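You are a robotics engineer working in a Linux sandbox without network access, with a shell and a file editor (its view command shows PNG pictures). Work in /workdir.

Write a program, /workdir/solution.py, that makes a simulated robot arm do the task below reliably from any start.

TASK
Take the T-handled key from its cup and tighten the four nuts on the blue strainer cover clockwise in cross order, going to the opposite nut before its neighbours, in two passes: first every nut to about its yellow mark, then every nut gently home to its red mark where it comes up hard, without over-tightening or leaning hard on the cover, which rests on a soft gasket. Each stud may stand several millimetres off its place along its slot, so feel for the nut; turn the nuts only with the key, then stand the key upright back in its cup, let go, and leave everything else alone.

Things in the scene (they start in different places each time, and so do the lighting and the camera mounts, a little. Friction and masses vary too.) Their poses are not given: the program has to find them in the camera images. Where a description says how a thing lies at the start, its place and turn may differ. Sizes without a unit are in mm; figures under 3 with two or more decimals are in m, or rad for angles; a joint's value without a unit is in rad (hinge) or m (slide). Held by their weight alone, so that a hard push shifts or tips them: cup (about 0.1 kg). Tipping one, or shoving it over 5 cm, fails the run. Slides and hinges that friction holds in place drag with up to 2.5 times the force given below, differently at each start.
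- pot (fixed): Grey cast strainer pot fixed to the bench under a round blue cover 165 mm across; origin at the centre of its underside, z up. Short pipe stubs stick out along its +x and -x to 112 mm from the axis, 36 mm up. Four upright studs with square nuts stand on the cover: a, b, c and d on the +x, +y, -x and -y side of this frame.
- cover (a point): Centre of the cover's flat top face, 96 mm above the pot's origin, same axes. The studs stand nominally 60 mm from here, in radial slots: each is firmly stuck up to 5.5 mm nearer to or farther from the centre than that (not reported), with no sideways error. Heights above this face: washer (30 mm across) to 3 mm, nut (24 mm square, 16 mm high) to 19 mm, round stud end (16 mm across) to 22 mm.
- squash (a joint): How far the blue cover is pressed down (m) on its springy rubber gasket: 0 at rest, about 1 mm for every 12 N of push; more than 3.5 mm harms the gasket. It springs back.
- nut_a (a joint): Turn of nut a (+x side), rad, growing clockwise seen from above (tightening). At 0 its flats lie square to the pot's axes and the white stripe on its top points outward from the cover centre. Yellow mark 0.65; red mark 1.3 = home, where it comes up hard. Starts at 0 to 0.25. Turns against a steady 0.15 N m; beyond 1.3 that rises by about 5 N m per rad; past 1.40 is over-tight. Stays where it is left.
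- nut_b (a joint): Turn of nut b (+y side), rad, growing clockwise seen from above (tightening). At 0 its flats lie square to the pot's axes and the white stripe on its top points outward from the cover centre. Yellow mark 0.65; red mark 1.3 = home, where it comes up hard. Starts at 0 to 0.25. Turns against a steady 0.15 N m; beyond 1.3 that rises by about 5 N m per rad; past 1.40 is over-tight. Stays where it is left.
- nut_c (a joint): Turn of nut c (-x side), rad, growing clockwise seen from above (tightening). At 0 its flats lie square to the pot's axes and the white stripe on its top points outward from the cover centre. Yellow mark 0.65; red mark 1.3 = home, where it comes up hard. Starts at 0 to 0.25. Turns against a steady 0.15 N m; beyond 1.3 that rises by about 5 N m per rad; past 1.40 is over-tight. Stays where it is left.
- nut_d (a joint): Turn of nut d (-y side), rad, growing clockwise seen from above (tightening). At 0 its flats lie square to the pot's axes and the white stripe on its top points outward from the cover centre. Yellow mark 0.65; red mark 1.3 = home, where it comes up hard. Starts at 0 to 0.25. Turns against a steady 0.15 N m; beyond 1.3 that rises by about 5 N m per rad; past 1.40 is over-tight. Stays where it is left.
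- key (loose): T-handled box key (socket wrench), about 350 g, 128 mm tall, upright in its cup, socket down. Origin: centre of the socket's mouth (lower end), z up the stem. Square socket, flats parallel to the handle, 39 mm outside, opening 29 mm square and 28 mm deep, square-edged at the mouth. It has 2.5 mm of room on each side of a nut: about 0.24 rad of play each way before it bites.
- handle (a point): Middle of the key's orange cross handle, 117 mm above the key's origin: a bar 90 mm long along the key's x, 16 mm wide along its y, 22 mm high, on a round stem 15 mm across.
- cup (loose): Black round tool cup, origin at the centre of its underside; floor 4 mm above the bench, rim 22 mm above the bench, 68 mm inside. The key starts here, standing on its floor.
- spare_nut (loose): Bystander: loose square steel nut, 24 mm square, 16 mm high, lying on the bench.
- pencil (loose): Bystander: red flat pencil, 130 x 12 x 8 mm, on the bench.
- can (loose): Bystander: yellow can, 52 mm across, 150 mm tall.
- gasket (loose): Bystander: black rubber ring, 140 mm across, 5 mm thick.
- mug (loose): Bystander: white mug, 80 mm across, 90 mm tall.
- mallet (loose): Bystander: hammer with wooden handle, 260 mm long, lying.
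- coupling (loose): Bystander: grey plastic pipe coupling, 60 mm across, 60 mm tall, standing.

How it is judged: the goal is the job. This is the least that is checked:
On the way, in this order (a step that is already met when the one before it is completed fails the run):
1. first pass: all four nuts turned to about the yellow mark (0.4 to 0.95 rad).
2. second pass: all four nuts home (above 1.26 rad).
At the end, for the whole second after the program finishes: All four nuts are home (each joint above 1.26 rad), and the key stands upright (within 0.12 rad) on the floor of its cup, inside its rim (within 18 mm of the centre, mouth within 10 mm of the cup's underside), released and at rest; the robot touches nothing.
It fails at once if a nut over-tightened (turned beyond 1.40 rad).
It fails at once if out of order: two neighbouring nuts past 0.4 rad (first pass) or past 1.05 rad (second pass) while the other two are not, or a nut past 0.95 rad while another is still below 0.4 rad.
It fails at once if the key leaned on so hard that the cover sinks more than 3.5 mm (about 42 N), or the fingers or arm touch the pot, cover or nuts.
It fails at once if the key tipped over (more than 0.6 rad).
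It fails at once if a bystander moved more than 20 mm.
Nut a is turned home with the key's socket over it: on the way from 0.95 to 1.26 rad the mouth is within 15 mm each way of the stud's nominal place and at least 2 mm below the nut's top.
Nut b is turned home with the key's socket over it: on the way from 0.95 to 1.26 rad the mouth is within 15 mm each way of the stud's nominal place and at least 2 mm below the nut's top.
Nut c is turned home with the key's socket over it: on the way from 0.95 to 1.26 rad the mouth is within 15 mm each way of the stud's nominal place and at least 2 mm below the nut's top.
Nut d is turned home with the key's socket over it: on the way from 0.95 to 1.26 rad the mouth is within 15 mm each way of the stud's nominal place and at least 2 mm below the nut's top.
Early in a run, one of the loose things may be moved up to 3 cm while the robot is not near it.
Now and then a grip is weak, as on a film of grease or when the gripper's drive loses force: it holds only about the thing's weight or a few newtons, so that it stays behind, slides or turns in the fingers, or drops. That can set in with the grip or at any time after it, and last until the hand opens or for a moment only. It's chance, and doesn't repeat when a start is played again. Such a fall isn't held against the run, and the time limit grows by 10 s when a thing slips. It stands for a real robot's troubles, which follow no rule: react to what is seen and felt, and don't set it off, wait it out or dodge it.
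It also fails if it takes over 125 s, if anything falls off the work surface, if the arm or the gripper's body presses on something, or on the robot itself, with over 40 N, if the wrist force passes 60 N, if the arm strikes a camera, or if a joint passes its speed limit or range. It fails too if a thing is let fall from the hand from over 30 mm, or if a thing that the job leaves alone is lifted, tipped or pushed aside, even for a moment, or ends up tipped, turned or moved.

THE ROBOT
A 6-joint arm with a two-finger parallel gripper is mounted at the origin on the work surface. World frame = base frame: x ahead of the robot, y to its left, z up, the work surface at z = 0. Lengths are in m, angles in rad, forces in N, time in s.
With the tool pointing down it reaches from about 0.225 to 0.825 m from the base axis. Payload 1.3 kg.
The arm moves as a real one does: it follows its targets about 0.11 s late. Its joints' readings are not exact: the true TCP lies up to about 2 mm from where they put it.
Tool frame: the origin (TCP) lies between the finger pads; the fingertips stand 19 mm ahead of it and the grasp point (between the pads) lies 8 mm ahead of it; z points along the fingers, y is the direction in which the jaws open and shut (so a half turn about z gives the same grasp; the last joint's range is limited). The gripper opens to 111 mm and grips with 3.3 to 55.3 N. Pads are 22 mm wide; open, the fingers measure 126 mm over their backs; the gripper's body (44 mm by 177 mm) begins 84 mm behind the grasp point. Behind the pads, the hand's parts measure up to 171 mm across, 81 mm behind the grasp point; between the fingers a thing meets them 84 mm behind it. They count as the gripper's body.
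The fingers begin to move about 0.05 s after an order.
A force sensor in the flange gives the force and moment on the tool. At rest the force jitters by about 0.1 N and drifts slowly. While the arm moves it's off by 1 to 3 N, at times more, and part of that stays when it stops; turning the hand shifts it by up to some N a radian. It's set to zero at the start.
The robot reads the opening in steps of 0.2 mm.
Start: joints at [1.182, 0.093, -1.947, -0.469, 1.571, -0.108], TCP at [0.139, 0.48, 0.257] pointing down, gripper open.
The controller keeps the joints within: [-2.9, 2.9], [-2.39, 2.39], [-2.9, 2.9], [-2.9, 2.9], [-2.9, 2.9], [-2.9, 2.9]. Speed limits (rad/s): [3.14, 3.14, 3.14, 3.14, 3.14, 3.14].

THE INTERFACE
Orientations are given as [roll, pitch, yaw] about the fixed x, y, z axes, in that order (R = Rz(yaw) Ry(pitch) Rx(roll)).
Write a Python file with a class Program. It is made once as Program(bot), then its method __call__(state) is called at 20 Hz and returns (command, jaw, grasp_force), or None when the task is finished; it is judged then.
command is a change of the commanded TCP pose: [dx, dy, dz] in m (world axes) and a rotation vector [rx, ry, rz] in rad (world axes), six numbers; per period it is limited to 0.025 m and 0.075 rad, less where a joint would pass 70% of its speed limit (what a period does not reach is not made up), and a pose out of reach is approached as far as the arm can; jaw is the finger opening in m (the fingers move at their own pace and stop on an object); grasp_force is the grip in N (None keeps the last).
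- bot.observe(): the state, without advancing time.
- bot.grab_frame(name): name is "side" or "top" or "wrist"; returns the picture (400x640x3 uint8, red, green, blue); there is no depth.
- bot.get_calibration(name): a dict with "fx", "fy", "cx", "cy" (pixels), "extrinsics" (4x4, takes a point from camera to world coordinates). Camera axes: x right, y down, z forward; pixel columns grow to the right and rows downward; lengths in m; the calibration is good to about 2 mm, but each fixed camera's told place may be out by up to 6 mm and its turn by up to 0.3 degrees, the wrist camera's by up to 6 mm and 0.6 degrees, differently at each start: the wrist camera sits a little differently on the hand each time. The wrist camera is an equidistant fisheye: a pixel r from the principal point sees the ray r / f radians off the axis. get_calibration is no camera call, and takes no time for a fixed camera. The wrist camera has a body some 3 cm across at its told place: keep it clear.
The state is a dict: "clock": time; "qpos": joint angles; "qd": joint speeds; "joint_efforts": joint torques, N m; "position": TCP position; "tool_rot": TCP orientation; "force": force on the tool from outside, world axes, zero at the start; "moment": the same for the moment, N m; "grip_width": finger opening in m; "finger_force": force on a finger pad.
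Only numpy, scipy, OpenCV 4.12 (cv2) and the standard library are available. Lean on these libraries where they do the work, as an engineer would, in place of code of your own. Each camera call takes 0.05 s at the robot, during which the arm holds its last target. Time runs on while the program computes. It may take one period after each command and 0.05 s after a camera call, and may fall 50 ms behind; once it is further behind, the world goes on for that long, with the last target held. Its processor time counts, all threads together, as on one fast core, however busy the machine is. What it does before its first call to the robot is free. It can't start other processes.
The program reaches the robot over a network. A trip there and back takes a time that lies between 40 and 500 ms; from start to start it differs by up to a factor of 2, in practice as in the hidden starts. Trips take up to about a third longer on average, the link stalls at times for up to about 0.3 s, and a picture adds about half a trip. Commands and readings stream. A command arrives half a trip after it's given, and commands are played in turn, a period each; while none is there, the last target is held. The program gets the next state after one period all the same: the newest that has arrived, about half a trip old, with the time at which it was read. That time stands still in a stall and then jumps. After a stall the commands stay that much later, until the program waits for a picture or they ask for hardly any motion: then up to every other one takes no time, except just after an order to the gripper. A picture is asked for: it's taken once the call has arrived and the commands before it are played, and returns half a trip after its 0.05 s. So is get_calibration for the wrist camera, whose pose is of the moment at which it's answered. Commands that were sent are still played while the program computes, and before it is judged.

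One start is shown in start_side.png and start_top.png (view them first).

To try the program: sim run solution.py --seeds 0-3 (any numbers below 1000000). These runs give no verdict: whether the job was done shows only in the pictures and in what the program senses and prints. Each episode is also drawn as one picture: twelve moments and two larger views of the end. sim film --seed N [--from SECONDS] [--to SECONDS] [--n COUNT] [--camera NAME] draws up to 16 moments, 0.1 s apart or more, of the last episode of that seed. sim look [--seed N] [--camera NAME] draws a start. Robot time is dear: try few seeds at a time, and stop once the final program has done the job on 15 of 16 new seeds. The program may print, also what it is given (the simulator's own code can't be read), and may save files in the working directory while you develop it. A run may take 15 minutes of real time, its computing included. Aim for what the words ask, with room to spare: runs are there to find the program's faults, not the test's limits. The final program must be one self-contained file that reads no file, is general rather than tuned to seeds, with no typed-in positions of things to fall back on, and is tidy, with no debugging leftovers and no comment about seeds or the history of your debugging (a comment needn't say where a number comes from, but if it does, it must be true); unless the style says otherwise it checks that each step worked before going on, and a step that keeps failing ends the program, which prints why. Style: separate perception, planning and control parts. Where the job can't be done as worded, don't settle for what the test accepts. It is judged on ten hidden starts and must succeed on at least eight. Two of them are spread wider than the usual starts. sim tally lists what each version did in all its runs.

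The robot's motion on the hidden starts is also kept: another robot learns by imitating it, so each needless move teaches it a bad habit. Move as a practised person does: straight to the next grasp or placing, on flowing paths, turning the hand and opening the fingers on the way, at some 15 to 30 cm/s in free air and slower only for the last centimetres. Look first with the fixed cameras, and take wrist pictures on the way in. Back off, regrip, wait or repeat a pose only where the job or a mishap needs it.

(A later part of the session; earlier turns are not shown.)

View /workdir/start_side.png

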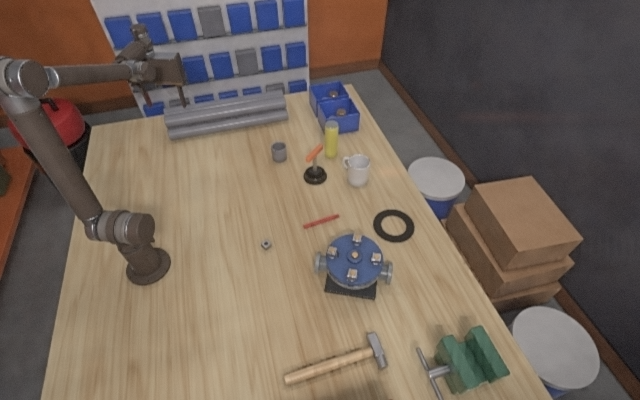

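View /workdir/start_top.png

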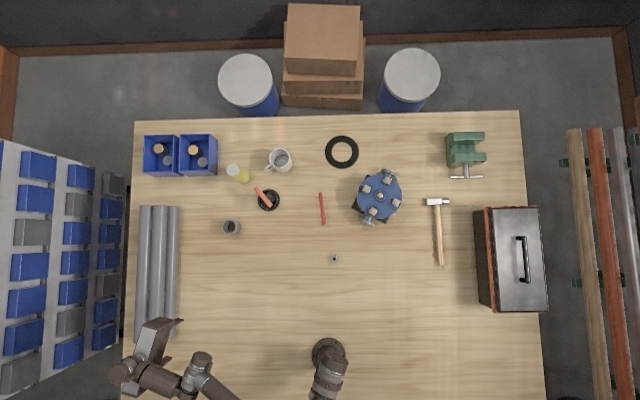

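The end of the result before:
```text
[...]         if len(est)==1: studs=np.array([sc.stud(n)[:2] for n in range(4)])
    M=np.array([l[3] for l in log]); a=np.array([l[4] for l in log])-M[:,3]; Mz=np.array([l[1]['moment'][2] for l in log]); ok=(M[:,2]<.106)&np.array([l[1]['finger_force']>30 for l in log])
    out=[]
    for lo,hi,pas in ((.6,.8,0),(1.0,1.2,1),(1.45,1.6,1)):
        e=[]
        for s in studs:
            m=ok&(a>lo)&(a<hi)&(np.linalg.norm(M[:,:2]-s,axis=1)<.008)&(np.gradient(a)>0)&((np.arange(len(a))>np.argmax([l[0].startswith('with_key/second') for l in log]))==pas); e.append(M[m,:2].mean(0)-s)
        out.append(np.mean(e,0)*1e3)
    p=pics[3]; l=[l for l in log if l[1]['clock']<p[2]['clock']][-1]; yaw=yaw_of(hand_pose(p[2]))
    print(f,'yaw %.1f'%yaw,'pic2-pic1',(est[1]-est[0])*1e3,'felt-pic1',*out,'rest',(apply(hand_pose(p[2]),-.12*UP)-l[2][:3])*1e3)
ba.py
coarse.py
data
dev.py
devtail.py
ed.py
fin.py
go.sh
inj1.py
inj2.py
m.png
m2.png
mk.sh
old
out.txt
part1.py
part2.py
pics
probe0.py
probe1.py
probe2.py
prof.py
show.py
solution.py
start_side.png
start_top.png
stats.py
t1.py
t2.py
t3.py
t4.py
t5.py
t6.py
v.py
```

```bash
cd /workdir && python3 show.py 43060 | head -8; python3 - <<'E'
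import pickle,numpy as np,cv2
from solution import *
log,pics,cal,lens,told=pickle.load(open('data/r_43060.pkl','rb'))
ims=[]
for p in pics[1:7]:
    im=p[1].copy(); big=cv2.resize(im,None,fx=1.5,fy=1.5,interpolation=cv2.INTER_CUBIC)
    ims.append(big)
cv2.imwrite('m.png',np.vstack([np.hstack(ims[i:i+2]) for i in (0,2,4)])[...,::-1])
E
cat v.py | head -40
```

View /workdir/m.png

```text
1.0 y/take_picture mnt [ 0.2  3.5 -5.3  2.8  0.2 -0.2] jit [0. 0. 0.] pot [ 568.   68.    0. -610.    0.    0.    0.    0.] key [ 513.   -95.   121.     0.     0.  2007.1] cup [0. 0.] 0.12 0.12 0.12 0.12
4.8 y/take_picture mnt [-0.   3.2 -5.6  1.1  1.5 -0.1] jit [0.  0.  0.5] pot [ 568.   68.    0. -610.    0.    0.    0.    0.] key [  506.4  -102.9   119.9     0.2    -0.5 -1024.5] cup [ 507.9 -102.9] 0.12 0.12 0.12 0.12
10.7 r/take_picture mnt [ 0.9  3.2 -5.7  0.9 -3.2  0.1] jit [-0. -0. -0.] pot [ 561.5   66.7    0.  -613.6   -3.4    1.1    2.5    0. ] key [-1.  -0.  -3.4 -2.3  0.3  0.7] cup [ 508.5 -102.6] 0.15 0.22 0.25 0.12
18.7 r/take_picture mnt [ 1.   3.3 -5.7  1.3 -3.7  1.1] jit [-0.1 -0.1  0. ] pot [ 561.6   66.7   -0.  -613.3   -3.5    1.2    2.6    4.9] key [  0.7   0.   -3.3  -6.1 -74.7   3.3] cup [ 508.5 -102.7] 0.15 0.22 0.25 0.12
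42.9 r/take_picture mnt [ 1.1  3.1 -5.7  0.5 -3.9  1.3] jit [ 0.  -0.3  0. ] pot [ 561.4   66.7    0.  -612.3   -3.6    1.2    2.6    4.7] key [  1.1   0.1  -3.3  -2.8 -76.8   4.6] cup [ 508.4 -102.5] 0.15 0.61 0.25 0.61
52.4 r/take_picture mnt [ 1.1  2.7 -6.  -2.4 -3.6  1.8] jit [ 0.7  0.5 -0.1] pot [ 561.2   66.1    0.3 -613.    -3.6    1.1    2.6    4.6] key [ -0.7   0.1  -3.2  -3.4 -92.    4.2] cup [ 508.1 -102.1] 0.15 0.61 0.25 0.61
0.0 with_key/fetch_key/find_key/glide; 4.3 with_key/fetch_key/find_key/look/hold; 4.5 with_key/fetch_key/glide; 6.1 with_key/fetch_key/hold_until; 6.6 with_key/inspect_cover/view_nut/glide; 9.9 with_key/inspect_cover/look_at_cover/look/hold; 10.4 with_key/first_pass/turn_to_yellow/seat/move_over/glide; 11.6 with_key/first_pass/turn_to_yellow/seat/lower; 12.7 with_key/first_pass/turn_to_yellow/seat/glide; 13.3 with_key/first_pass/turn_to_yellow/seat/hold_until; 13.7 with_key/first_pass/turn_to_yellow/seat/glide; 14.1 with_key/first_pass/turn_to_yellow/seat/hold_until; 15.2 with_key/first_pass/turn_to_yellow/seat/lower; 15.9 with_key/first_pass/turn_to_yellow/seat/glide; 16.6 with_key/first_pass/turn_to_yellow/seat/hold_until; 16.9 with_key/first_pass/turn_to_yellow/seat/look_again/view_nut/glide; 18.0 with_key/first_pass/turn_to_yellow/seat/look_again/look_at_cover/look/hold; 18.3 with_key/first_pass/turn_to_yellow/seat/move_over/glide; 19.5 with_key/first_pass/turn_to_yellow/seat/lower; 20.4 with_key/first_pass/turn_to_yellow/seat/glide; 21.0 with_key/first_pass/turn_to_yellow/seat/hold_until; 21.4 with_key/first_pass/turn_to_yellow/seat/glide; 21.8 with_key/first_pass/turn_to_yellow/seat/hold_until; 22.1 with_key/first_pass/turn_to_yellow/seat/lower; 22.9 with_key/first_pass/turn_to_yellow/seat/glide; 23.6 with_key/first_pass/turn_to_yellow/seat/hold_until; 23.9 with_key/first_pass/turn_to_yellow/seat/glide; 24.4 with_key/first_pass/turn_to_yellow/seat/hold_until; 24.6 with_key/first_pass/turn_to_yellow/seat/lower; 25.4 with_key/first_pass/turn_to_yellow/turn_to/turn_towards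; 26.4 with_key/first_pass/turn_to_yellow/seat/move_over/glide; 28.7 with_key/first_pass/turn_to_yellow/seat/lower; 29.7 with_key/first_pass/turn_to_yellow/seat/glide; 30.3 with_key/first_pass/turn_to_yellow/seat/hold_until; 30.5 with_key/first_pass/turn_to_yellow/seat/glide; 30.9 with_key/first_pass/turn_to_yellow/seat/hold_until; 31.9 with_key/first_pass/turn_to_yellow/seat/lower; 32.8 with_key/first_pass/turn_to_yellow/turn_to/turn_towards; 33.7 with_key/first_pass/turn_to_yellow/seat/move_over/glide; 35.9 with_key/first_pass/turn_to_yellow/seat/lower; 36.8 with_key/first_pass/turn_to_yellow/seat/glide; 37.4 with_key/first_pass/turn_to_yellow/seat/hold_until; 38.0 with_key/first_pass/turn_to_yellow/seat/glide; 38.4 with_key/first_pass/turn_to_yellow/seat/hold_until; 39.0 with_key/first_pass/turn_to_yellow/seat/lower; 40.0 with_key/first_pass/turn_to_yellow/seat/glide; 40.5 with_key/first_pass/turn_to_yellow/seat/hold_until; 41.1 with_key/first_pass/turn_to_yellow/seat/look_again/view_nut/glide; 42.2 with_key/first_pass/turn_to_yellow/seat/look_again/look_at_cover/look/hold; 42.5 with_key/first_pass/turn_to_yellow/seat/move_over/glide; 43.7 with_key/first_pass/turn_to_yellow/seat/lower; 44.6 with_key/first_pass/turn_to_yellow/seat/glide; 45.2 with_key/first_pass/turn_to_yellow/seat/hold_until; 45.7 with_key/first_pass/turn_to_yellow/seat/glide; 46.1 with_key/first_pass/turn_to_yellow/seat/hold_until; 46.4 with_key/first_pass/turn_to_yellow/seat/lower; 47.3 with_key/first_pass/turn_to_yellow/seat/glide; 47.9 with_key/first_pass/turn_to_yellow/seat/hold_until; 48.1 with_key/first_pass/turn_to_yellow/seat/glide; 48.6 with_key/first_pass/turn_to_yellow/seat/hold_until; 48.7 with_key/first_pass/turn_to_yellow/seat/lower; 49.6 with_key/first_pass/turn_to_yellow/seat/glide; 50.2 with_key/first_pass/turn_to_yellow/seat/hold_until; 50.7 with_key/first_pass/turn_to_yellow/seat/look_again/view_nut/glide; 51.7 with_key/first_pass/turn_to_yellow/seat/look_again/look_at_cover/look/hold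; 52.0 with_key/first_pass/turn_to_yellow/seat/move_over/glide; 53.3 with_key/first_pass/turn_to_yellow/seat/lower; 54.1 with_key/first_pass/turn_to_yellow/seat/glide; 54.7 with_key/first_pass/turn_to_yellow/seat/hold_until; 55.2 with_key/first_pass/turn_to_yellow/seat/glide; 55.6 ; import pickle
from solution import *
cal=pickle.load(open('data/p0_1.pkl','rb'))['top'][1]; c=cal['extrinsics']
im=cv2.imread('pics/look_18.png'); P=Picture(im[...,::-1],cal,False)
rgb,points=P.plan_view(c,[.52,0,CUP_RIM],.45,.003)
for cup,d in best_discs(-np.log(rgb[...,1]+20),points,.003,CUP_R,.002,.012,8): print(cup,d,find_handle(P,c,np.r_[cup[:2],.121],.016))
a=im[190:290,250:350]; r=redness(a[...,::-1].astype(float)); print(np.median(r),r.max())
cv2.imwrite('m.png',cv2.resize(np.hstack([a,cv2.cvtColor(np.clip(r*1000,0,255).astype(np.uint8),cv2.COLOR_GRAY2BGR)]),None,fx=6,fy=6))
```

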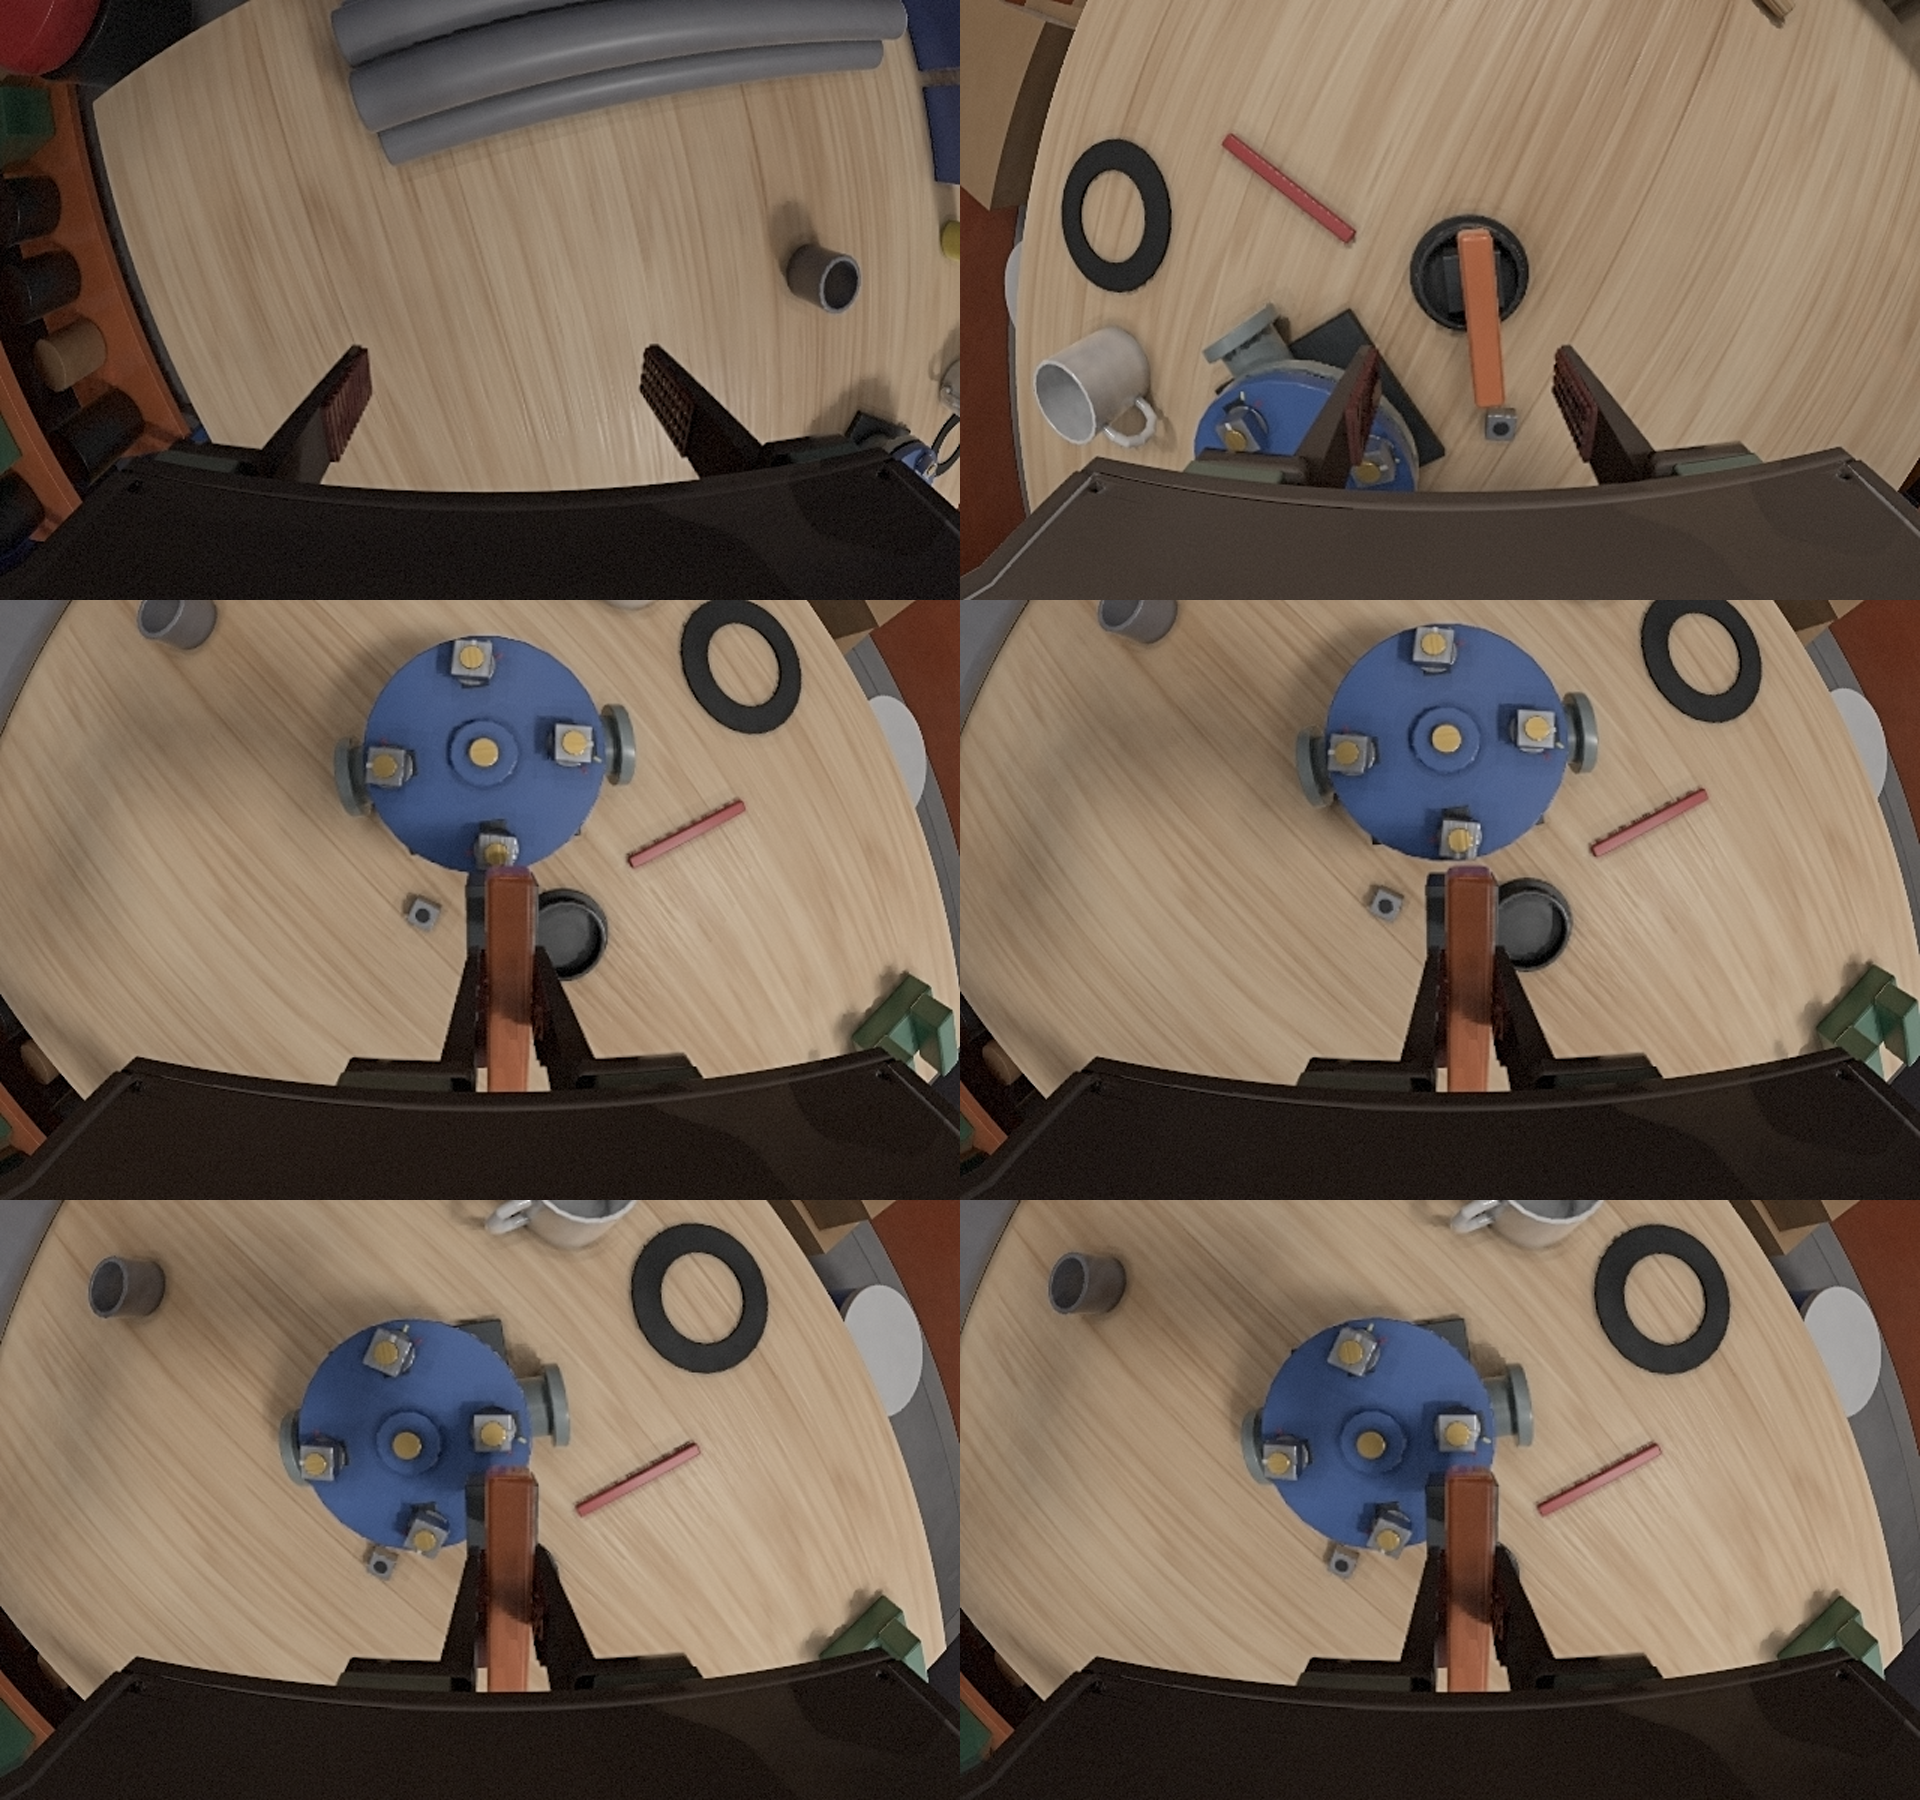

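```bash
cd /workdir && cat > t7.py <<'E'
import pickle,numpy as np,cv2,sys
from solution import *
ims=[]
for a in sys.argv[1:]:
    f,i=a.split(':')
    log,pics,cal,lens,told=pickle.load(open(f'data/r_{f}.pkl','rb')); p=pics[int(i)]
    s=Scene(told,[0,0],0); s.x=p[4][0].copy(); s.held=True; s.begin(Picture(p[1],lens,True),hand_pose(p[2]),p[2]['grip_width'])
    c=s.pixels('key',np.array([0.045,0,0])).astype(int); u0,v0=c[0]-45,c[1]-25; K=7
    crop=(255*(p[1][v0:v0+80,u0:u0+75]/255.)**0.6).astype(np.uint8)
    big=cv2.resize(crop,None,fx=K,fy=K,interpolation=cv2.INTER_CUBIC); b2=big.copy()
    for o in (socket_outline(),socket_front(-HANDLE_Z),handle_outline(s.eye('key'),True)):
        for q in s.pixels('key',o[0]): cv2.circle(b2,tuple(((q-[u0,v0]+.5)*K).astype(int)),2,(0,255,0),-1)
    ims.append(np.vstack([big,b2]))
cv2.imwrite('m.png',np.hstack(ims)[...,::-1])
E
python3 t7.py 43060:3 43060:4 43060:5 44787:3; python3 show.py 43060 10.8 13.2 1; python3 show.py 43060 24.4 26.6 2
```

View /workdir/m.png

```text
10.85 w/seat/move_over/glide cmd [508.1  -9.7 133.9] 0.121 meas [507.7  -9.6 133.9] 0.118 F [ 0.3  0.3 -3.7] M -0.02 -0.00 -0.000 w 15.8 55
10.91 w/seat/move_over/glide cmd [508.9  -8.5 133.9] 0.121 meas [507.7  -9.8 134. ] 0.119 F [ 0.2  0.5 -3.6] M -0.01 0.01 -0.006 w 15.8 55
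10.96 w/seat/move_over/glide cmd [510.2  -6.6 133.9] 0.121 meas [507.7 -10.  133.9] 0.119 F [ 0.2  0.5 -4. ] M 0.01 0.01 -0.003 w 15.8 55
10.99 w/seat/move_over/glide cmd [512.2  -3.7 133.9] 0.122 meas [507.7 -10.1 134. ] 0.119 F [ 0.2  0.6 -3.8] M -0.01 0.01 -0.004 w 15.8 55
11.06 w/seat/move_over/glide cmd [514.6  -0.2 133.8] 0.122 meas [507.7 -10.2 133.9] 0.120 F [ 0.2  0.7 -3.6] M -0.01 -0.00 -0.001 w 15.8 55
11.10 w/seat/move_over/glide cmd [517.2   3.6 133.7] 0.123 meas [507.7 -10.2 133.9] 0.120 F [ 0.2  0.4 -3.6] M 0.01 -0.01 0.005 w 15.8 55
11.16 w/seat/move_over/glide cmd [519.8   7.2 133.6] 0.123 meas [507.7 -10.3 133.9] 0.120 F [ 0.2  0.5 -3.3] M 0.01 0.03 0.004 w 15.8 55
11.21 w/seat/move_over/glide cmd [522.   10.5 133.4] 0.124 meas [507.8 -10.1 133.3] 0.122 F [ 0.4  0.9 -3.3] M -0.01 -0.01 0.010 w 15.8 55
11.25 w/seat/move_over/glide cmd [523.7  13.  133.2] 0.124 meas [507.5 -10.1 132.4] 0.124 F [-0.1  0.3 -3.6] M 0.01 0.02 0.013 w 15.8 55
11.31 w/seat/move_over/glide cmd [525.1  15.  132.9] 0.125 meas [507.2 -10.3 130.7] 0.127 F [-0.6  0.5 -3.6] M 0.01 0.09 0.015 w 15.8 55
11.36 w/seat/move_over/glide cmd [526.   16.3 132.4] 0.125 meas [508.4 -10.5 129.8] 0.131 F [-0.3  0.3 -4.5] M -0.00 0.05 0.012 w 15.8 55
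11.41 w/seat/move_over/glide cmd [526.5  17.1 131.6] 0.125 meas [510.9 -10.7 130.3] 0.135 F [-0.4 -0.8 -4.3] M -0.09 0.06 -0.005 w 15.8 55
11.46 w/seat/move_over/glide cmd [526.8  17.5 130.5] 0.125 meas [514.5  -7.6 131.5] 0.134 F [ 0.1 -0.9 -3.6] M -0.30 0.00 -0.004 w 15.8 55
11.49 w/seat/move_over/glide cmd [526.9  17.6 129.4] 0.125 meas [517.   -1.9 132. ] 0.133 F [-0.2  0.7 -3.1] M 0.01 -0.04 0.002 w 15.8 55
11.55 w/seat/move_over/glide cmd [526.9  17.6 128.5] 0.125 meas [520.5   8.4 132.4] 0.129 F [ 0.9  0.8 -3.9] M 0.11 -0.06 -0.005 w 15.8 55
11.60 n_to_yellow/seat/lower cmd [526.9  17.6 127.2] 0.125 meas [522.4  13.5 132.3] 0.123 F [ 0.9  0.6 -3.7] M -0.01 -0.04 -0.006 w 15.8 55
11.65 n_to_yellow/seat/lower cmd [526.9  17.6 126. ] 0.125 meas [523.6  17.2 132.1] 0.117 F [ 0.1  1.4 -3.5] M -0.01 0.01 0.002 w 15.8 55
11.71 n_to_yellow/seat/lower cmd [526.9  17.6 124.7] 0.125 meas [525.2  21.7 131.8] 0.119 F [ 0.7  1.6 -3.6] M 0.36 -0.13 0.005 w 15.8 55
11.75 n_to_yellow/seat/lower cmd [526.9  17.6 123.5] 0.125 meas [525.2  19.5 131.3] 0.118 F [-0.2  0.7 -3.3] M 0.01 0.01 -0.004 w 15.8 55
11.81 n_to_yellow/seat/lower cmd [526.9  17.6 122.2] 0.125 meas [525.   17.5 129.9] 0.121 F [ 0.3 -0.1 -3.9] M -0.01 -0.00 0.003 w 15.8 55
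11.85 n_to_yellow/seat/lower cmd [526.9  17.6 121. ] 0.125 meas [525.1  16.2 129.1] 0.122 F [-0.7  0.7 -4.9] M 0.01 0.08 0.013 w 15.8 55
11.91 n_to_yellow/seat/lower cmd [526.9  17.6 119.7] 0.125 meas [527.1  15.6 129.4] 0.123 F [ 0.5  0.4 -4. ] M -0.05 -0.01 -0.004 w 15.8 55
11.96 n_to_yellow/seat/lower cmd [526.9  17.6 118.5] 0.125 meas [528.8  16.5 129.7] 0.124 F [ 0.6  0.5 -4.1] M -0.01 -0.04 0.002 w 15.8 55
12.01 n_to_yellow/seat/lower cmd [526.9  17.6 117.2] 0.125 meas [529.6  17.3 129.3] 0.124 F [ 0.1  0.4 -4.1] M -0.01 0.02 0.006 w 15.8 55
12.05 n_to_yellow/seat/lower cmd [526.9  17.6 116. ] 0.125 meas [530.3  17.7 128.8] 0.124 F [-0.1  0.4 -3.5] M 0.01 -0.03 -0.006 w 15.8 55
12.10 n_to_yellow/seat/lower cmd [526.9  17.6 114.7] 0.125 meas [530.3  18.2 127.6] 0.124 F [-0.1  0.3 -3.3] M -0.01 -0.02 0.003 w 15.8 55
12.15 n_to_yellow/seat/lower cmd [526.9  17.6 113.5] 0.125 meas [529.5  18.5 125.6] 0.124 F [ 0.5  0.2 -3.4] M 0.01 -0.01 0.008 w 15.8 55
12.20 n_to_yellow/seat/lower cmd [526.9  17.6 112.2] 0.125 meas [528.6  18.6 123.5] 0.124 F [ 0.4 -0.2 -4. ] M -0.00 0.01 0.000 w 15.8 55
12.25 n_to_yellow/seat/lower cmd [526.9  17.6 111. ] 0.125 meas [528.1  18.5 121.7] 0.124 F [ 0.2  0.3 -4. ] M -0.01 0.03 -0.003 w 15.8 55
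12.31 n_to_yellow/seat/lower cmd [526.9  17.6 110. ] 0.125 meas [527.9  18.3 120. ] 0.124 F [ 0.1  0.3 -3.8] M -0.01 0.00 0.007 w 15.8 55
12.36 n_to_yellow/seat/lower cmd [526.9  17.6 109.4] 0.125 meas [527.7  18.1 118.6] 0.124 F [ 0.1 -0.3 -3.8] M -0.01 0.02 -0.016 w 15.8 55
12.40 n_to_yellow/seat/lower cmd [526.9  17.6 109. ] 0.125 meas [527.6  18.1 117.4] 0.124 F [-0.1  0.3 -3.6] M -0.01 0.00 -0.011 w 15.8 55
12.46 n_to_yellow/seat/lower cmd [526.9  17.6 108.8] 0.125 meas [527.3  18.  115.7] 0.124 F [ 0.1  0.5 -3.6] M -0.01 0.01 0.012 w 15.8 55
12.51 n_to_yellow/seat/lower cmd [526.9  17.6 108.4] 0.125 meas [527.3  18.  114.4] 0.124 F [ 0.   0.3 -3.8] M -0.01 -0.01 0.000 w 15.8 55
12.56 n_to_yellow/seat/lower cmd [526.9  17.6 107.8] 0.125 meas [527.5  18.  113.4] 0.124 F [-0.4  0.3 -2. ] M 0.02 0.18 -0.017 w 15.8 55
12.60 n_to_yellow/seat/lower cmd [526.9  17.6 107.4] 0.125 meas [528.3  17.8 113.4] 0.124 F [-0.8  0.4 -0.2] M -0.01 0.23 0.003 w 15.8 55
12.66 n_to_yellow/seat/glide cmd [526.9  17.6 107.6] 0.125 meas [529.1  17.6 113.1] 0.128 F [-1.1  0.6  1.9] M 0.03 0.38 0.009 w 15.8 55
12.71 n_to_yellow/seat/glide cmd [526.9  17.6 108.2] 0.125 meas [529.5  17.5 113. ] 0.137 F [-1.2  0.3  2.9] M 0.01 0.43 -0.009 w 15.8 55
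12.76 n_to_yellow/seat/glide cmd [526.9  17.6 109.5] 0.125 meas [529.7  17.4 112.8] 0.136 F [-1.4  0.3  4.1] M 0.02 0.55 -0.046 w 15.8 55
12.80 n_to_yellow/seat/glide cmd [526.9  17.6 111.3] 0.125 meas [529.8  17.4 112.7] 0.134 F [-1.7  0.5  5.2] M 0.04 0.62 -0.037 w 15.8 55
12.84 n_to_yellow/seat/glide cmd [526.9  17.6 113.5] 0.125 meas [530.   17.5 112.6] 0.132 F [-1.9  0.5  6.5] M 0.03 0.72 -0.028 w 15.8 55
12.91 n_to_yellow/seat/glide cmd [526.9  17.6 115.8] 0.125 meas [530.1  17.5 112.4] 0.130 F [-2.1  0.8  7.7] M 0.04 0.88 -0.023 w 15.8 55
12.96 n_to_yellow/seat/glide cmd [526.9  17.6 117.7] 0.125 meas [530.3  17.5 112.3] 0.130 F [-2.7  0.9  8.1] M 0.07 1.00 -0.046 w 15.8 55
13.01 n_to_yellow/seat/glide cmd [526.9  17.6 119. ] 0.125 meas [530.3  17.4 112.3] 0.131 F [-2.8  0.5  8. ] M 0.05 1.05 -0.034 w 15.8 55
13.05 n_to_yellow/seat/glide cmd [526.9  17.6 119.7] 0.125 meas [530.3  17.5 112.3] 0.130 F [-3.1  1.3  7.8] M 0.03 1.04 -0.052 w 15.8 55
13.10 n_to_yellow/seat/glide cmd [526.9  17.6 120. ] 0.125 meas [530.3  17.4 112.3] 0.130 F [-3.   0.9  7.9] M 0.07 1.06 -0.030 w 15.8 55
13.15 n_to_yellow/seat/glide cmd [526.9  17.6 120.1] 0.125 meas [530.3  17.5 112.3] 0.130 F [-2.7  0.9  7.9] M 0.06 1.05 -0.049 w 15.8 55
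24.40 n_to_yellow/seat/glide cmd [532.2  18.  121. ] 0.125 meas [526.6  16.3 122. ] 0.126 F [-0.1  0.6 -4.5] M 0.09 -0.07 -0.003 w 15.8 55
24.49 yellow/seat/hold_until cmd [532.2  18.  121. ] 0.125 meas [529.4  16.2 124.8] 0.125 F [-0.1  0.1 -4. ] M 0.05 -0.03 -0.015 w 15.8 55
24.60 n_to_yellow/seat/lower cmd [532.2  18.  119.8] 0.125 meas [532.4  17.2 125.5] 0.125 F [ 0.1  0.1 -3.4] M 0.10 -0.08 -0.009 w 15.8 55
24.69 n_to_yellow/seat/lower cmd [532.2  18.  117.3] 0.125 meas [532.2  17.5 123.6] 0.125 F [ 0.4  0.  -4.1] M 0.07 -0.08 0.005 w 15.8 55
24.80 n_to_yellow/seat/lower cmd [532.2  18.  114.8] 0.125 meas [532.3  17.8 122.5] 0.124 F [ 0.6 -0.1 -4. ] M 0.07 -0.09 0.000 w 15.8 55
24.90 n_to_yellow/seat/lower cmd [532.2  18.  112.3] 0.125 meas [532.3  17.9 121.8] 0.124 F [-0.1  0.1 -3.7] M 0.08 -0.06 0.009 w 15.8 55
25.00 n_to_yellow/seat/lower cmd [532.2  18.  110. ] 0.125 meas [532.3  17.9 120.2] 0.124 F [-0.6  0.5 -4.3] M 0.08 -0.02 -0.015 w 15.8 55
25.10 n_to_yellow/seat/lower cmd [532.2  18.  109.1] 0.125 meas [535.5  17.8 120.1] 0.124 F [ 0.2  0.8 -3.2] M 0.07 -0.09 0.004 w 15.8 55
25.18 n_to_yellow/seat/lower cmd [532.2  18.  108.7] 0.125 meas [535.7  17.7 118.1] 0.124 F [ 0.4  0.9 -3.9] M 0.07 -0.11 0.003 w 15.8 55
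25.30 n_to_yellow/seat/lower cmd [532.2  18.  107.7] 0.125 meas [533.4  18.3 112.9] 0.124 F [-0.7  0.5 -3.1] M 0.15 0.16 -0.012 w 15.8 55
25.40 n_to_yellow/seat/lower cmd [532.2  18.  106.1] 0.125 meas [533.5  20.  111.4] 0.122 F [-0.9  1.1 -2.9] M 0.21 0.04 -0.018 w 15.8 55
25.50 w/turn_to/turn_towards cmd [532.2  18.  104.1] 0.155 meas [531.9  18.9 108.8] 0.124 F [-0.7  0.2 -4.6] M 0.12 0.08 -0.018 w 15.8 55
25.60 w/turn_to/turn_towards cmd [532.2  18.  103.4] 0.225 meas [532.3  19.2 108.6] 0.123 F [-0.3  0.7 -3.5] M 0.17 0.09 -0.020 w 15.8 55
25.69 w/turn_to/turn_towards cmd [532.2  18.  103.1] 0.315 meas [532.5  19.6 107.6] 0.123 F [ 0.   0.9 -3.9] M 0.21 0.01 -0.021 w 15.8 55
25.79 w/turn_to/turn_towards cmd [532.2  18.  103.1] 0.405 meas [532.3  19.3 105.6] 0.131 F [ 0.   0.6 -4.2] M 0.14 -0.05 -0.015 w 15.8 55
25.90 w/turn_to/turn_towards cmd [532.2  18.  103. ] 0.495 meas [532.3  18.5 104.1] 0.176 F [ 0.5  0.1 -4.2] M 0.04 -0.07 0.013 w 15.8 55
25.99 w/turn_to/turn_towards cmd [532.2  18.  103. ] 0.585 meas [532.7  19.2 103.4] 0.242 F [ 0.1  1.  -3.8] M 0.11 -0.09 0.000 w 15.8 55
26.10 w/turn_to/turn_towards cmd [532.2  18.  103. ] 0.675 meas [532.1  18.9 102.2] 0.336 F [-0.6  1.1 -3.5] M 0.05 -0.09 -0.010 w 15.8 55
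26.18 w/turn_to/turn_towards cmd [532.2  18.  103. ] 0.765 meas [531.4  18.4 101.4] 0.402 F [ 1.4  0.2 -3.8] M -0.03 -0.48 0.018 w 15.8 55
26.29 w/turn_to/turn_towards cmd [532.1  17.9 103. ] 0.855 meas [531.9  17.2 101.5] 0.491 F [ 2.8  0.2 -3. ] M -0.05 -0.95 0.226 w 15.8 55
26.39 w/turn_to/turn_towards cmd [532.1  17.5 103. ] 0.911 meas [532.1  16.4 101.6] 0.580 F [ 4.6  0.4 -3.5] M -0.06 -1.05 0.252 w 15.8 55
26.48 w/seat/move_over/glide cmd [532.1  17.5 103.1] 0.905 meas [532.2  15.7 101.6] 0.663 F [ 3.5 -0.  -3.6] M -0.06 -1.12 0.251 w 15.8 55
26.60 w/seat/move_over/glide cmd [532.1  17.5 103.4] 0.874 meas [532.3  14.7 101.7] 0.767 F [ 4.2 -1.  -3.9] M -0.07 -1.20 0.268 w 15.8 55
```

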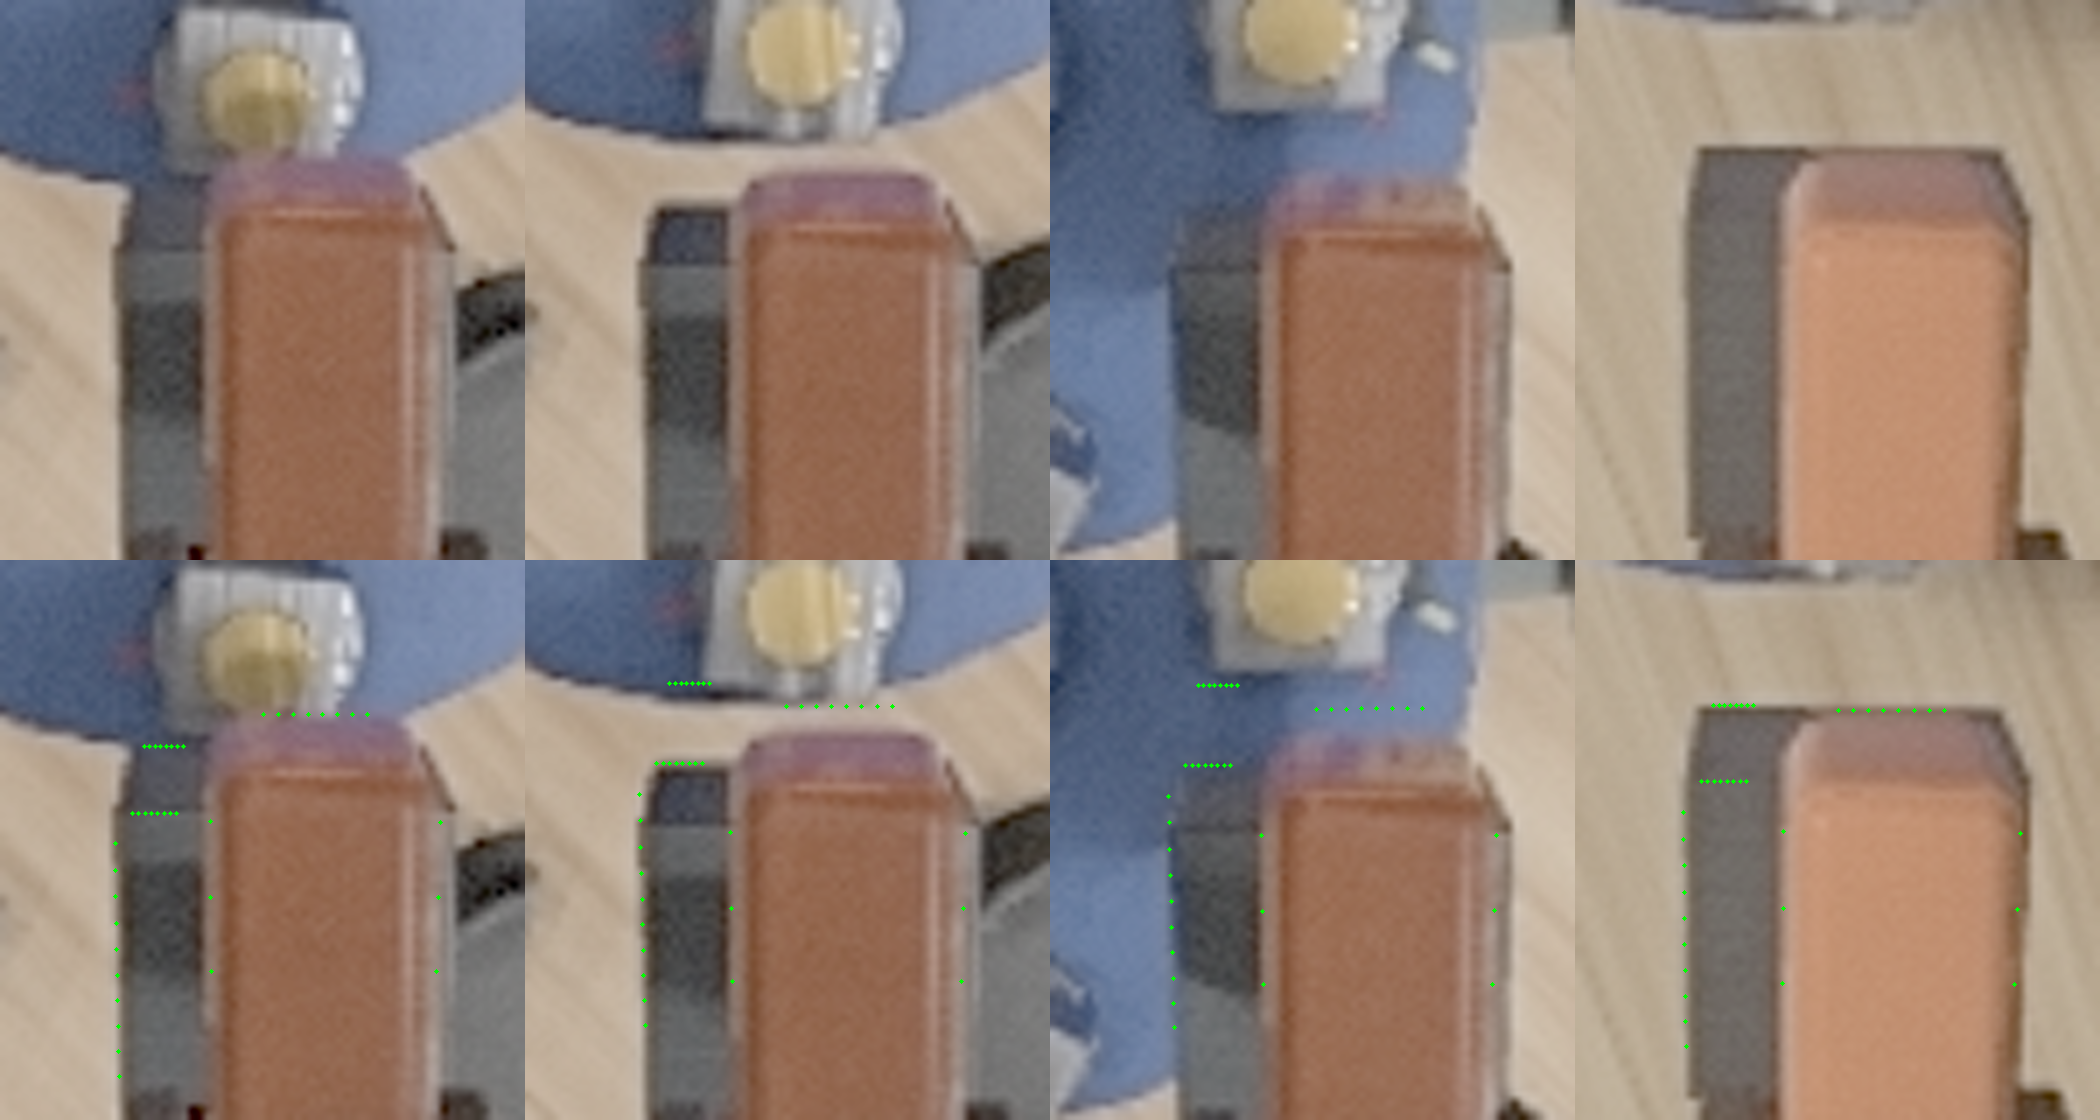

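```bash
cd /workdir && cat > t8.py <<'E'
import pickle,numpy as np,cv2,sys,glob
from solution import *
S=[]
for f in sorted(glob.glob('data/r_*')):
    log,pics,cal,lens,told=pickle.load(open(f,'rb'))
    for i,p in enumerate(pics):
        if p[0]=='wrist' and p[4] and p[4][2] and abs(p[2]['grip_width']-.016)<.002: S.append((f[7:12],i,p,lens,told))
def mk(e):
    f,i,p,lens,told=e
    s=Scene(told,[0,0],0); s.x=p[4][0].copy(); s.covariance=np.eye(28)*1e-8; s.held=True; s.begin(Picture(p[1],lens,True),hand_pose(p[2]),p[2]['grip_width']); return s
def crop(e,s,K=4):
    c=s.pixels('hand',np.array([0.045,0,-.003])).astype(int); u0,v0=c[0]-36,c[1]-20
    big=cv2.resize((255*(e[2][1][v0:v0+50,u0:u0+45]/255.)**0.6).astype(np.uint8),None,fx=K,fy=K,interpolation=cv2.INTER_CUBIC)
    for o in (socket_front(SOCKET_HEIGHT-HANDLE_Z),socket_front(-HANDLE_Z)):
        for q in s.pixels('key',o[0])[[0,-1]]: cv2.circle(big,tuple(((q-[u0,v0]+.5)*K).astype(int)),1,(0,255,0),-1)
    cv2.putText(big,'%s:%d'%e[:2],(2,195),0,.5,(255,0,0),1); return big
def sheet(ims):
    while len(ims)%10: ims.append(ims[0]*0)
    cv2.imwrite('m.png',np.vstack([np.hstack(ims[i:i+10]) for i in range(0,len(ims),10)])[...,::-1])
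if __name__=='__main__':
    print(len(S)); sheet([crop(e,mk(e)) for e in S])
    for e in S:
        s=mk(e); P=s.picture
        def col(x,z): return sample(P.rgb,s.pixels('key',np.array([[x,y,z-HANDLE_Z] for y in (.0135,.015,.0165)]))[None])[0].mean(0)
        c=[col(.012,.036),col(.0195,.02),col(.0235,0)]
        print(e[:2],*[str(v.astype(int))+'%5.2f'%blueness(v) for v in c],(s.x[20:26]*1e3).round(1))
E
python3 t8.py
```

View /workdir/m.png

```text
39
('41897', 4) [52 53 56] 0.03 [43 43 53] 0.09 [50 63 91] 0.26 [  0.1   0.1  -2.9  -3.8 -23.1   0.2]
('41897', 6) [54 54 58] 0.03 [40 45 62] 0.18 [ 55  73 110] 0.30 [-0.3  0.1 -3.  -0.8 -4.1 -0.8]
('41897', 7) [58 59 63] 0.04 [28 37 57] 0.27 [ 57  74 110] 0.28 [-0.4  0.1 -3.  -0.2 -4.4 -1.2]
('41897', 8) [58 59 63] 0.03 [65 64 66] 0.00 [100 106 119] 0.08 [  0.6   0.2 -10.3  -5.9  -6.5   1.9]
('41897', 10) [47 47 50] 0.03 [66 54 42]-0.18 [27 26 26]-0.01 [ -0.1   0.1  -3.1  -3.8 -18.6   0.7]
('41987', 3) [61 60 59]-0.01 [48 48 58] 0.08 [121 112  92]-0.12 [-0.5  0.1 -3.4 -0.8 -2.4 -0.4]
('41987', 4) [61 63 66] 0.03 [34 38 55] 0.19 [50 62 90] 0.25 [-0.6  0.1 -3.5  0.3 -2.3 -0. ]
('41987', 5) [50 47 45]-0.04 [73 65 50]-0.16 [62 58 53]-0.06 [-0.6  0.1 -3.6  0.3 -2.5 -0. ]
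('42072', 3) [44 45 47] 0.03 [49 48 52] 0.02 [67 66 62]-0.04 [ 0.  -0.1 -2.9 -1.3 -5.  -2. ]
('42072', 4) [54 56 58] 0.03 [30 38 54] 0.23 [54 69 97] 0.25 [-0.  -0.  -2.9 -1.3 -5.8 -2.2]
('42072', 5) [53 55 56] 0.03 [87 80 66]-0.12 [51 51 50]-0.01 [-0.  -0.  -2.9 -1.3 -6.  -2.2]
('43053', 3) [66 66 71] 0.03 [48 46 52] 0.03 [159 141 110]-0.17 [-0.4 -0.1 -3.4 -3.6 -3.8 -0.5]
('43053', 4) [56 55 60] 0.03 [14 23 44] 0.38 [52 67 99] 0.27 [-0.3 -0.1 -3.1 -4.3 -4.9 -1.3]
('43053', 5) [57 57 61] 0.03 [73 63 48]-0.18 [36 36 35]-0.01 [-0.3 -0.1 -3.1 -4.3 -5.  -1.4]
('43060', 3) [28 28 28] 0.00 [40 40 46] 0.05 [38 43 55] 0.15 [-1.  -0.  -3.4 -2.3  0.3  0.7]
('43060', 4) [47 48 52] 0.04 [153 132 110]-0.15 [31 39 56] 0.23 [  0.7   0.   -3.3  -6.1 -74.7   3.3]
('43060', 5) [32 32 36] 0.04 [36 48 74] 0.29 [58 62 71] 0.09 [  1.1   0.1  -3.3  -2.8 -76.8   4.6]
('43060', 6) [37 39 44] 0.07 [36 49 76] 0.30 [31 39 59] 0.25 [ -0.7   0.1  -3.2  -3.4 -92.    4.2]
('43575', 3) [119 122 125] 0.02 [26 30 45] 0.21 [57 65 86] 0.18 [ 2.   0.  -3.1  0.4 -1.1 -0.7]
('43575', 4) [64 66 68] 0.03 [14 20 34] 0.30 [36 45 65] 0.24 [ 1.8  0.1 -3.5  1.2  0.  -1. ]
('43575', 5) [40 41 43] 0.03 [62 54 42]-0.16 [48 48 47]-0.01 [ 1.8  0.1 -3.5  1.2 -0.1 -1.1]
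('43827', 3) [57 58 60] 0.02 [60 57 60] 0.00 [63 72 90] 0.16 [-0.4  0.1 -3.6  1.2  1.7 -0.8]
('43827', 4) [50 50 52] 0.02 [23 29 47] 0.26 [ 50  68 105] 0.31 [-0.3  0.1 -3.5  0.8  0.6 -1. ]
('43827', 5) [55 56 58] 0.02 [73 62 48]-0.18 [35 34 34]-0.01 [-0.3  0.1 -3.5  0.8  0.5 -1. ]
('44139', 3) [57 53 50]-0.06 [44 44 54] 0.08 [60 68 92] 0.19 [ 1.2  0.  -2.9 -0.7  0.8 -0.5]
('44139', 4) [56 55 57] 0.01 [33 36 50] 0.16 [46 56 81] 0.24 [ 1.2  0.  -2.8 -0.7  1.  -1. ]
('44139', 5) [46 40 35]-0.11 [70 59 44]-0.19 [56 51 46]-0.08 [ 1.2  0.  -2.8 -0.7  0.9 -1. ]
('44787', 3) [63 59 55]-0.06 [61 55 54]-0.05 [146 126  99]-0.18 [-1.  -0.  -3.  -1.5 -1.   0.2]
('44787', 4) [64 64 65] 0.01 [32 36 51] 0.19 [58 68 93] 0.20 [-1.1 -0.1 -3.  -1.5 -1.9  1. ]
('44787', 5) [70 68 65]-0.03 [80 70 55]-0.16 [64 60 54]-0.07 [-1.1 -0.1 -3.1 -1.5 -2.   0.9]
('44964', 3) [33 33 33] 0.00 [37 40 48] 0.11 [92 78 57]-0.21 [-0.4 -0.  -3.6 -1.2  4.   0.5]
('44964', 4) [35 35 37] 0.02 [27 36 57] 0.29 [46 64 99] 0.32 [-0.3 -0.  -3.5 -2.3  2.7 -0.5]
('44964', 5) [52 52 53] 0.01 [56 48 36]-0.17 [28 28 27]-0.02 [-0.3 -0.  -3.5 -2.2  2.5 -0.6]
('45852', 4) [59 59 63] 0.03 [39 37 39] 0.00 [56 60 68] 0.08 [-0.6  0.1 -3.6  0.9 -3.9  2. ]
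('45852', 6) [75 75 80] 0.03 [11 19 35] 0.35 [40 50 71] 0.24 [-0.   0.1 -3.1  2.2  1.3 -2.2]
('45852', 7) [57 56 60] 0.02 [52 45 41]-0.10 [155 133 108]-0.17 [ -0.2   0.1  -3.   -0.4 -13.6  -0.3]
('45852', 8) [32 32 34] 0.02 [12 20 38] 0.37 [37 48 69] 0.25 [ -0.1   0.1  -3.   -0.2 -10.7  -0.8]
('45852', 10) [37 38 41] 0.04 [46 41 42]-0.03 [37 49 72] 0.27 [ 0.1  0.  -3.8  0.7 -6.4 -1.3]
('45852', 11) [37 37 39] 0.03 [76 65 51]-0.17 [52 52 51]-0.01 [ 0.1  0.  -3.9  0.7 -6.5 -1.3]
```

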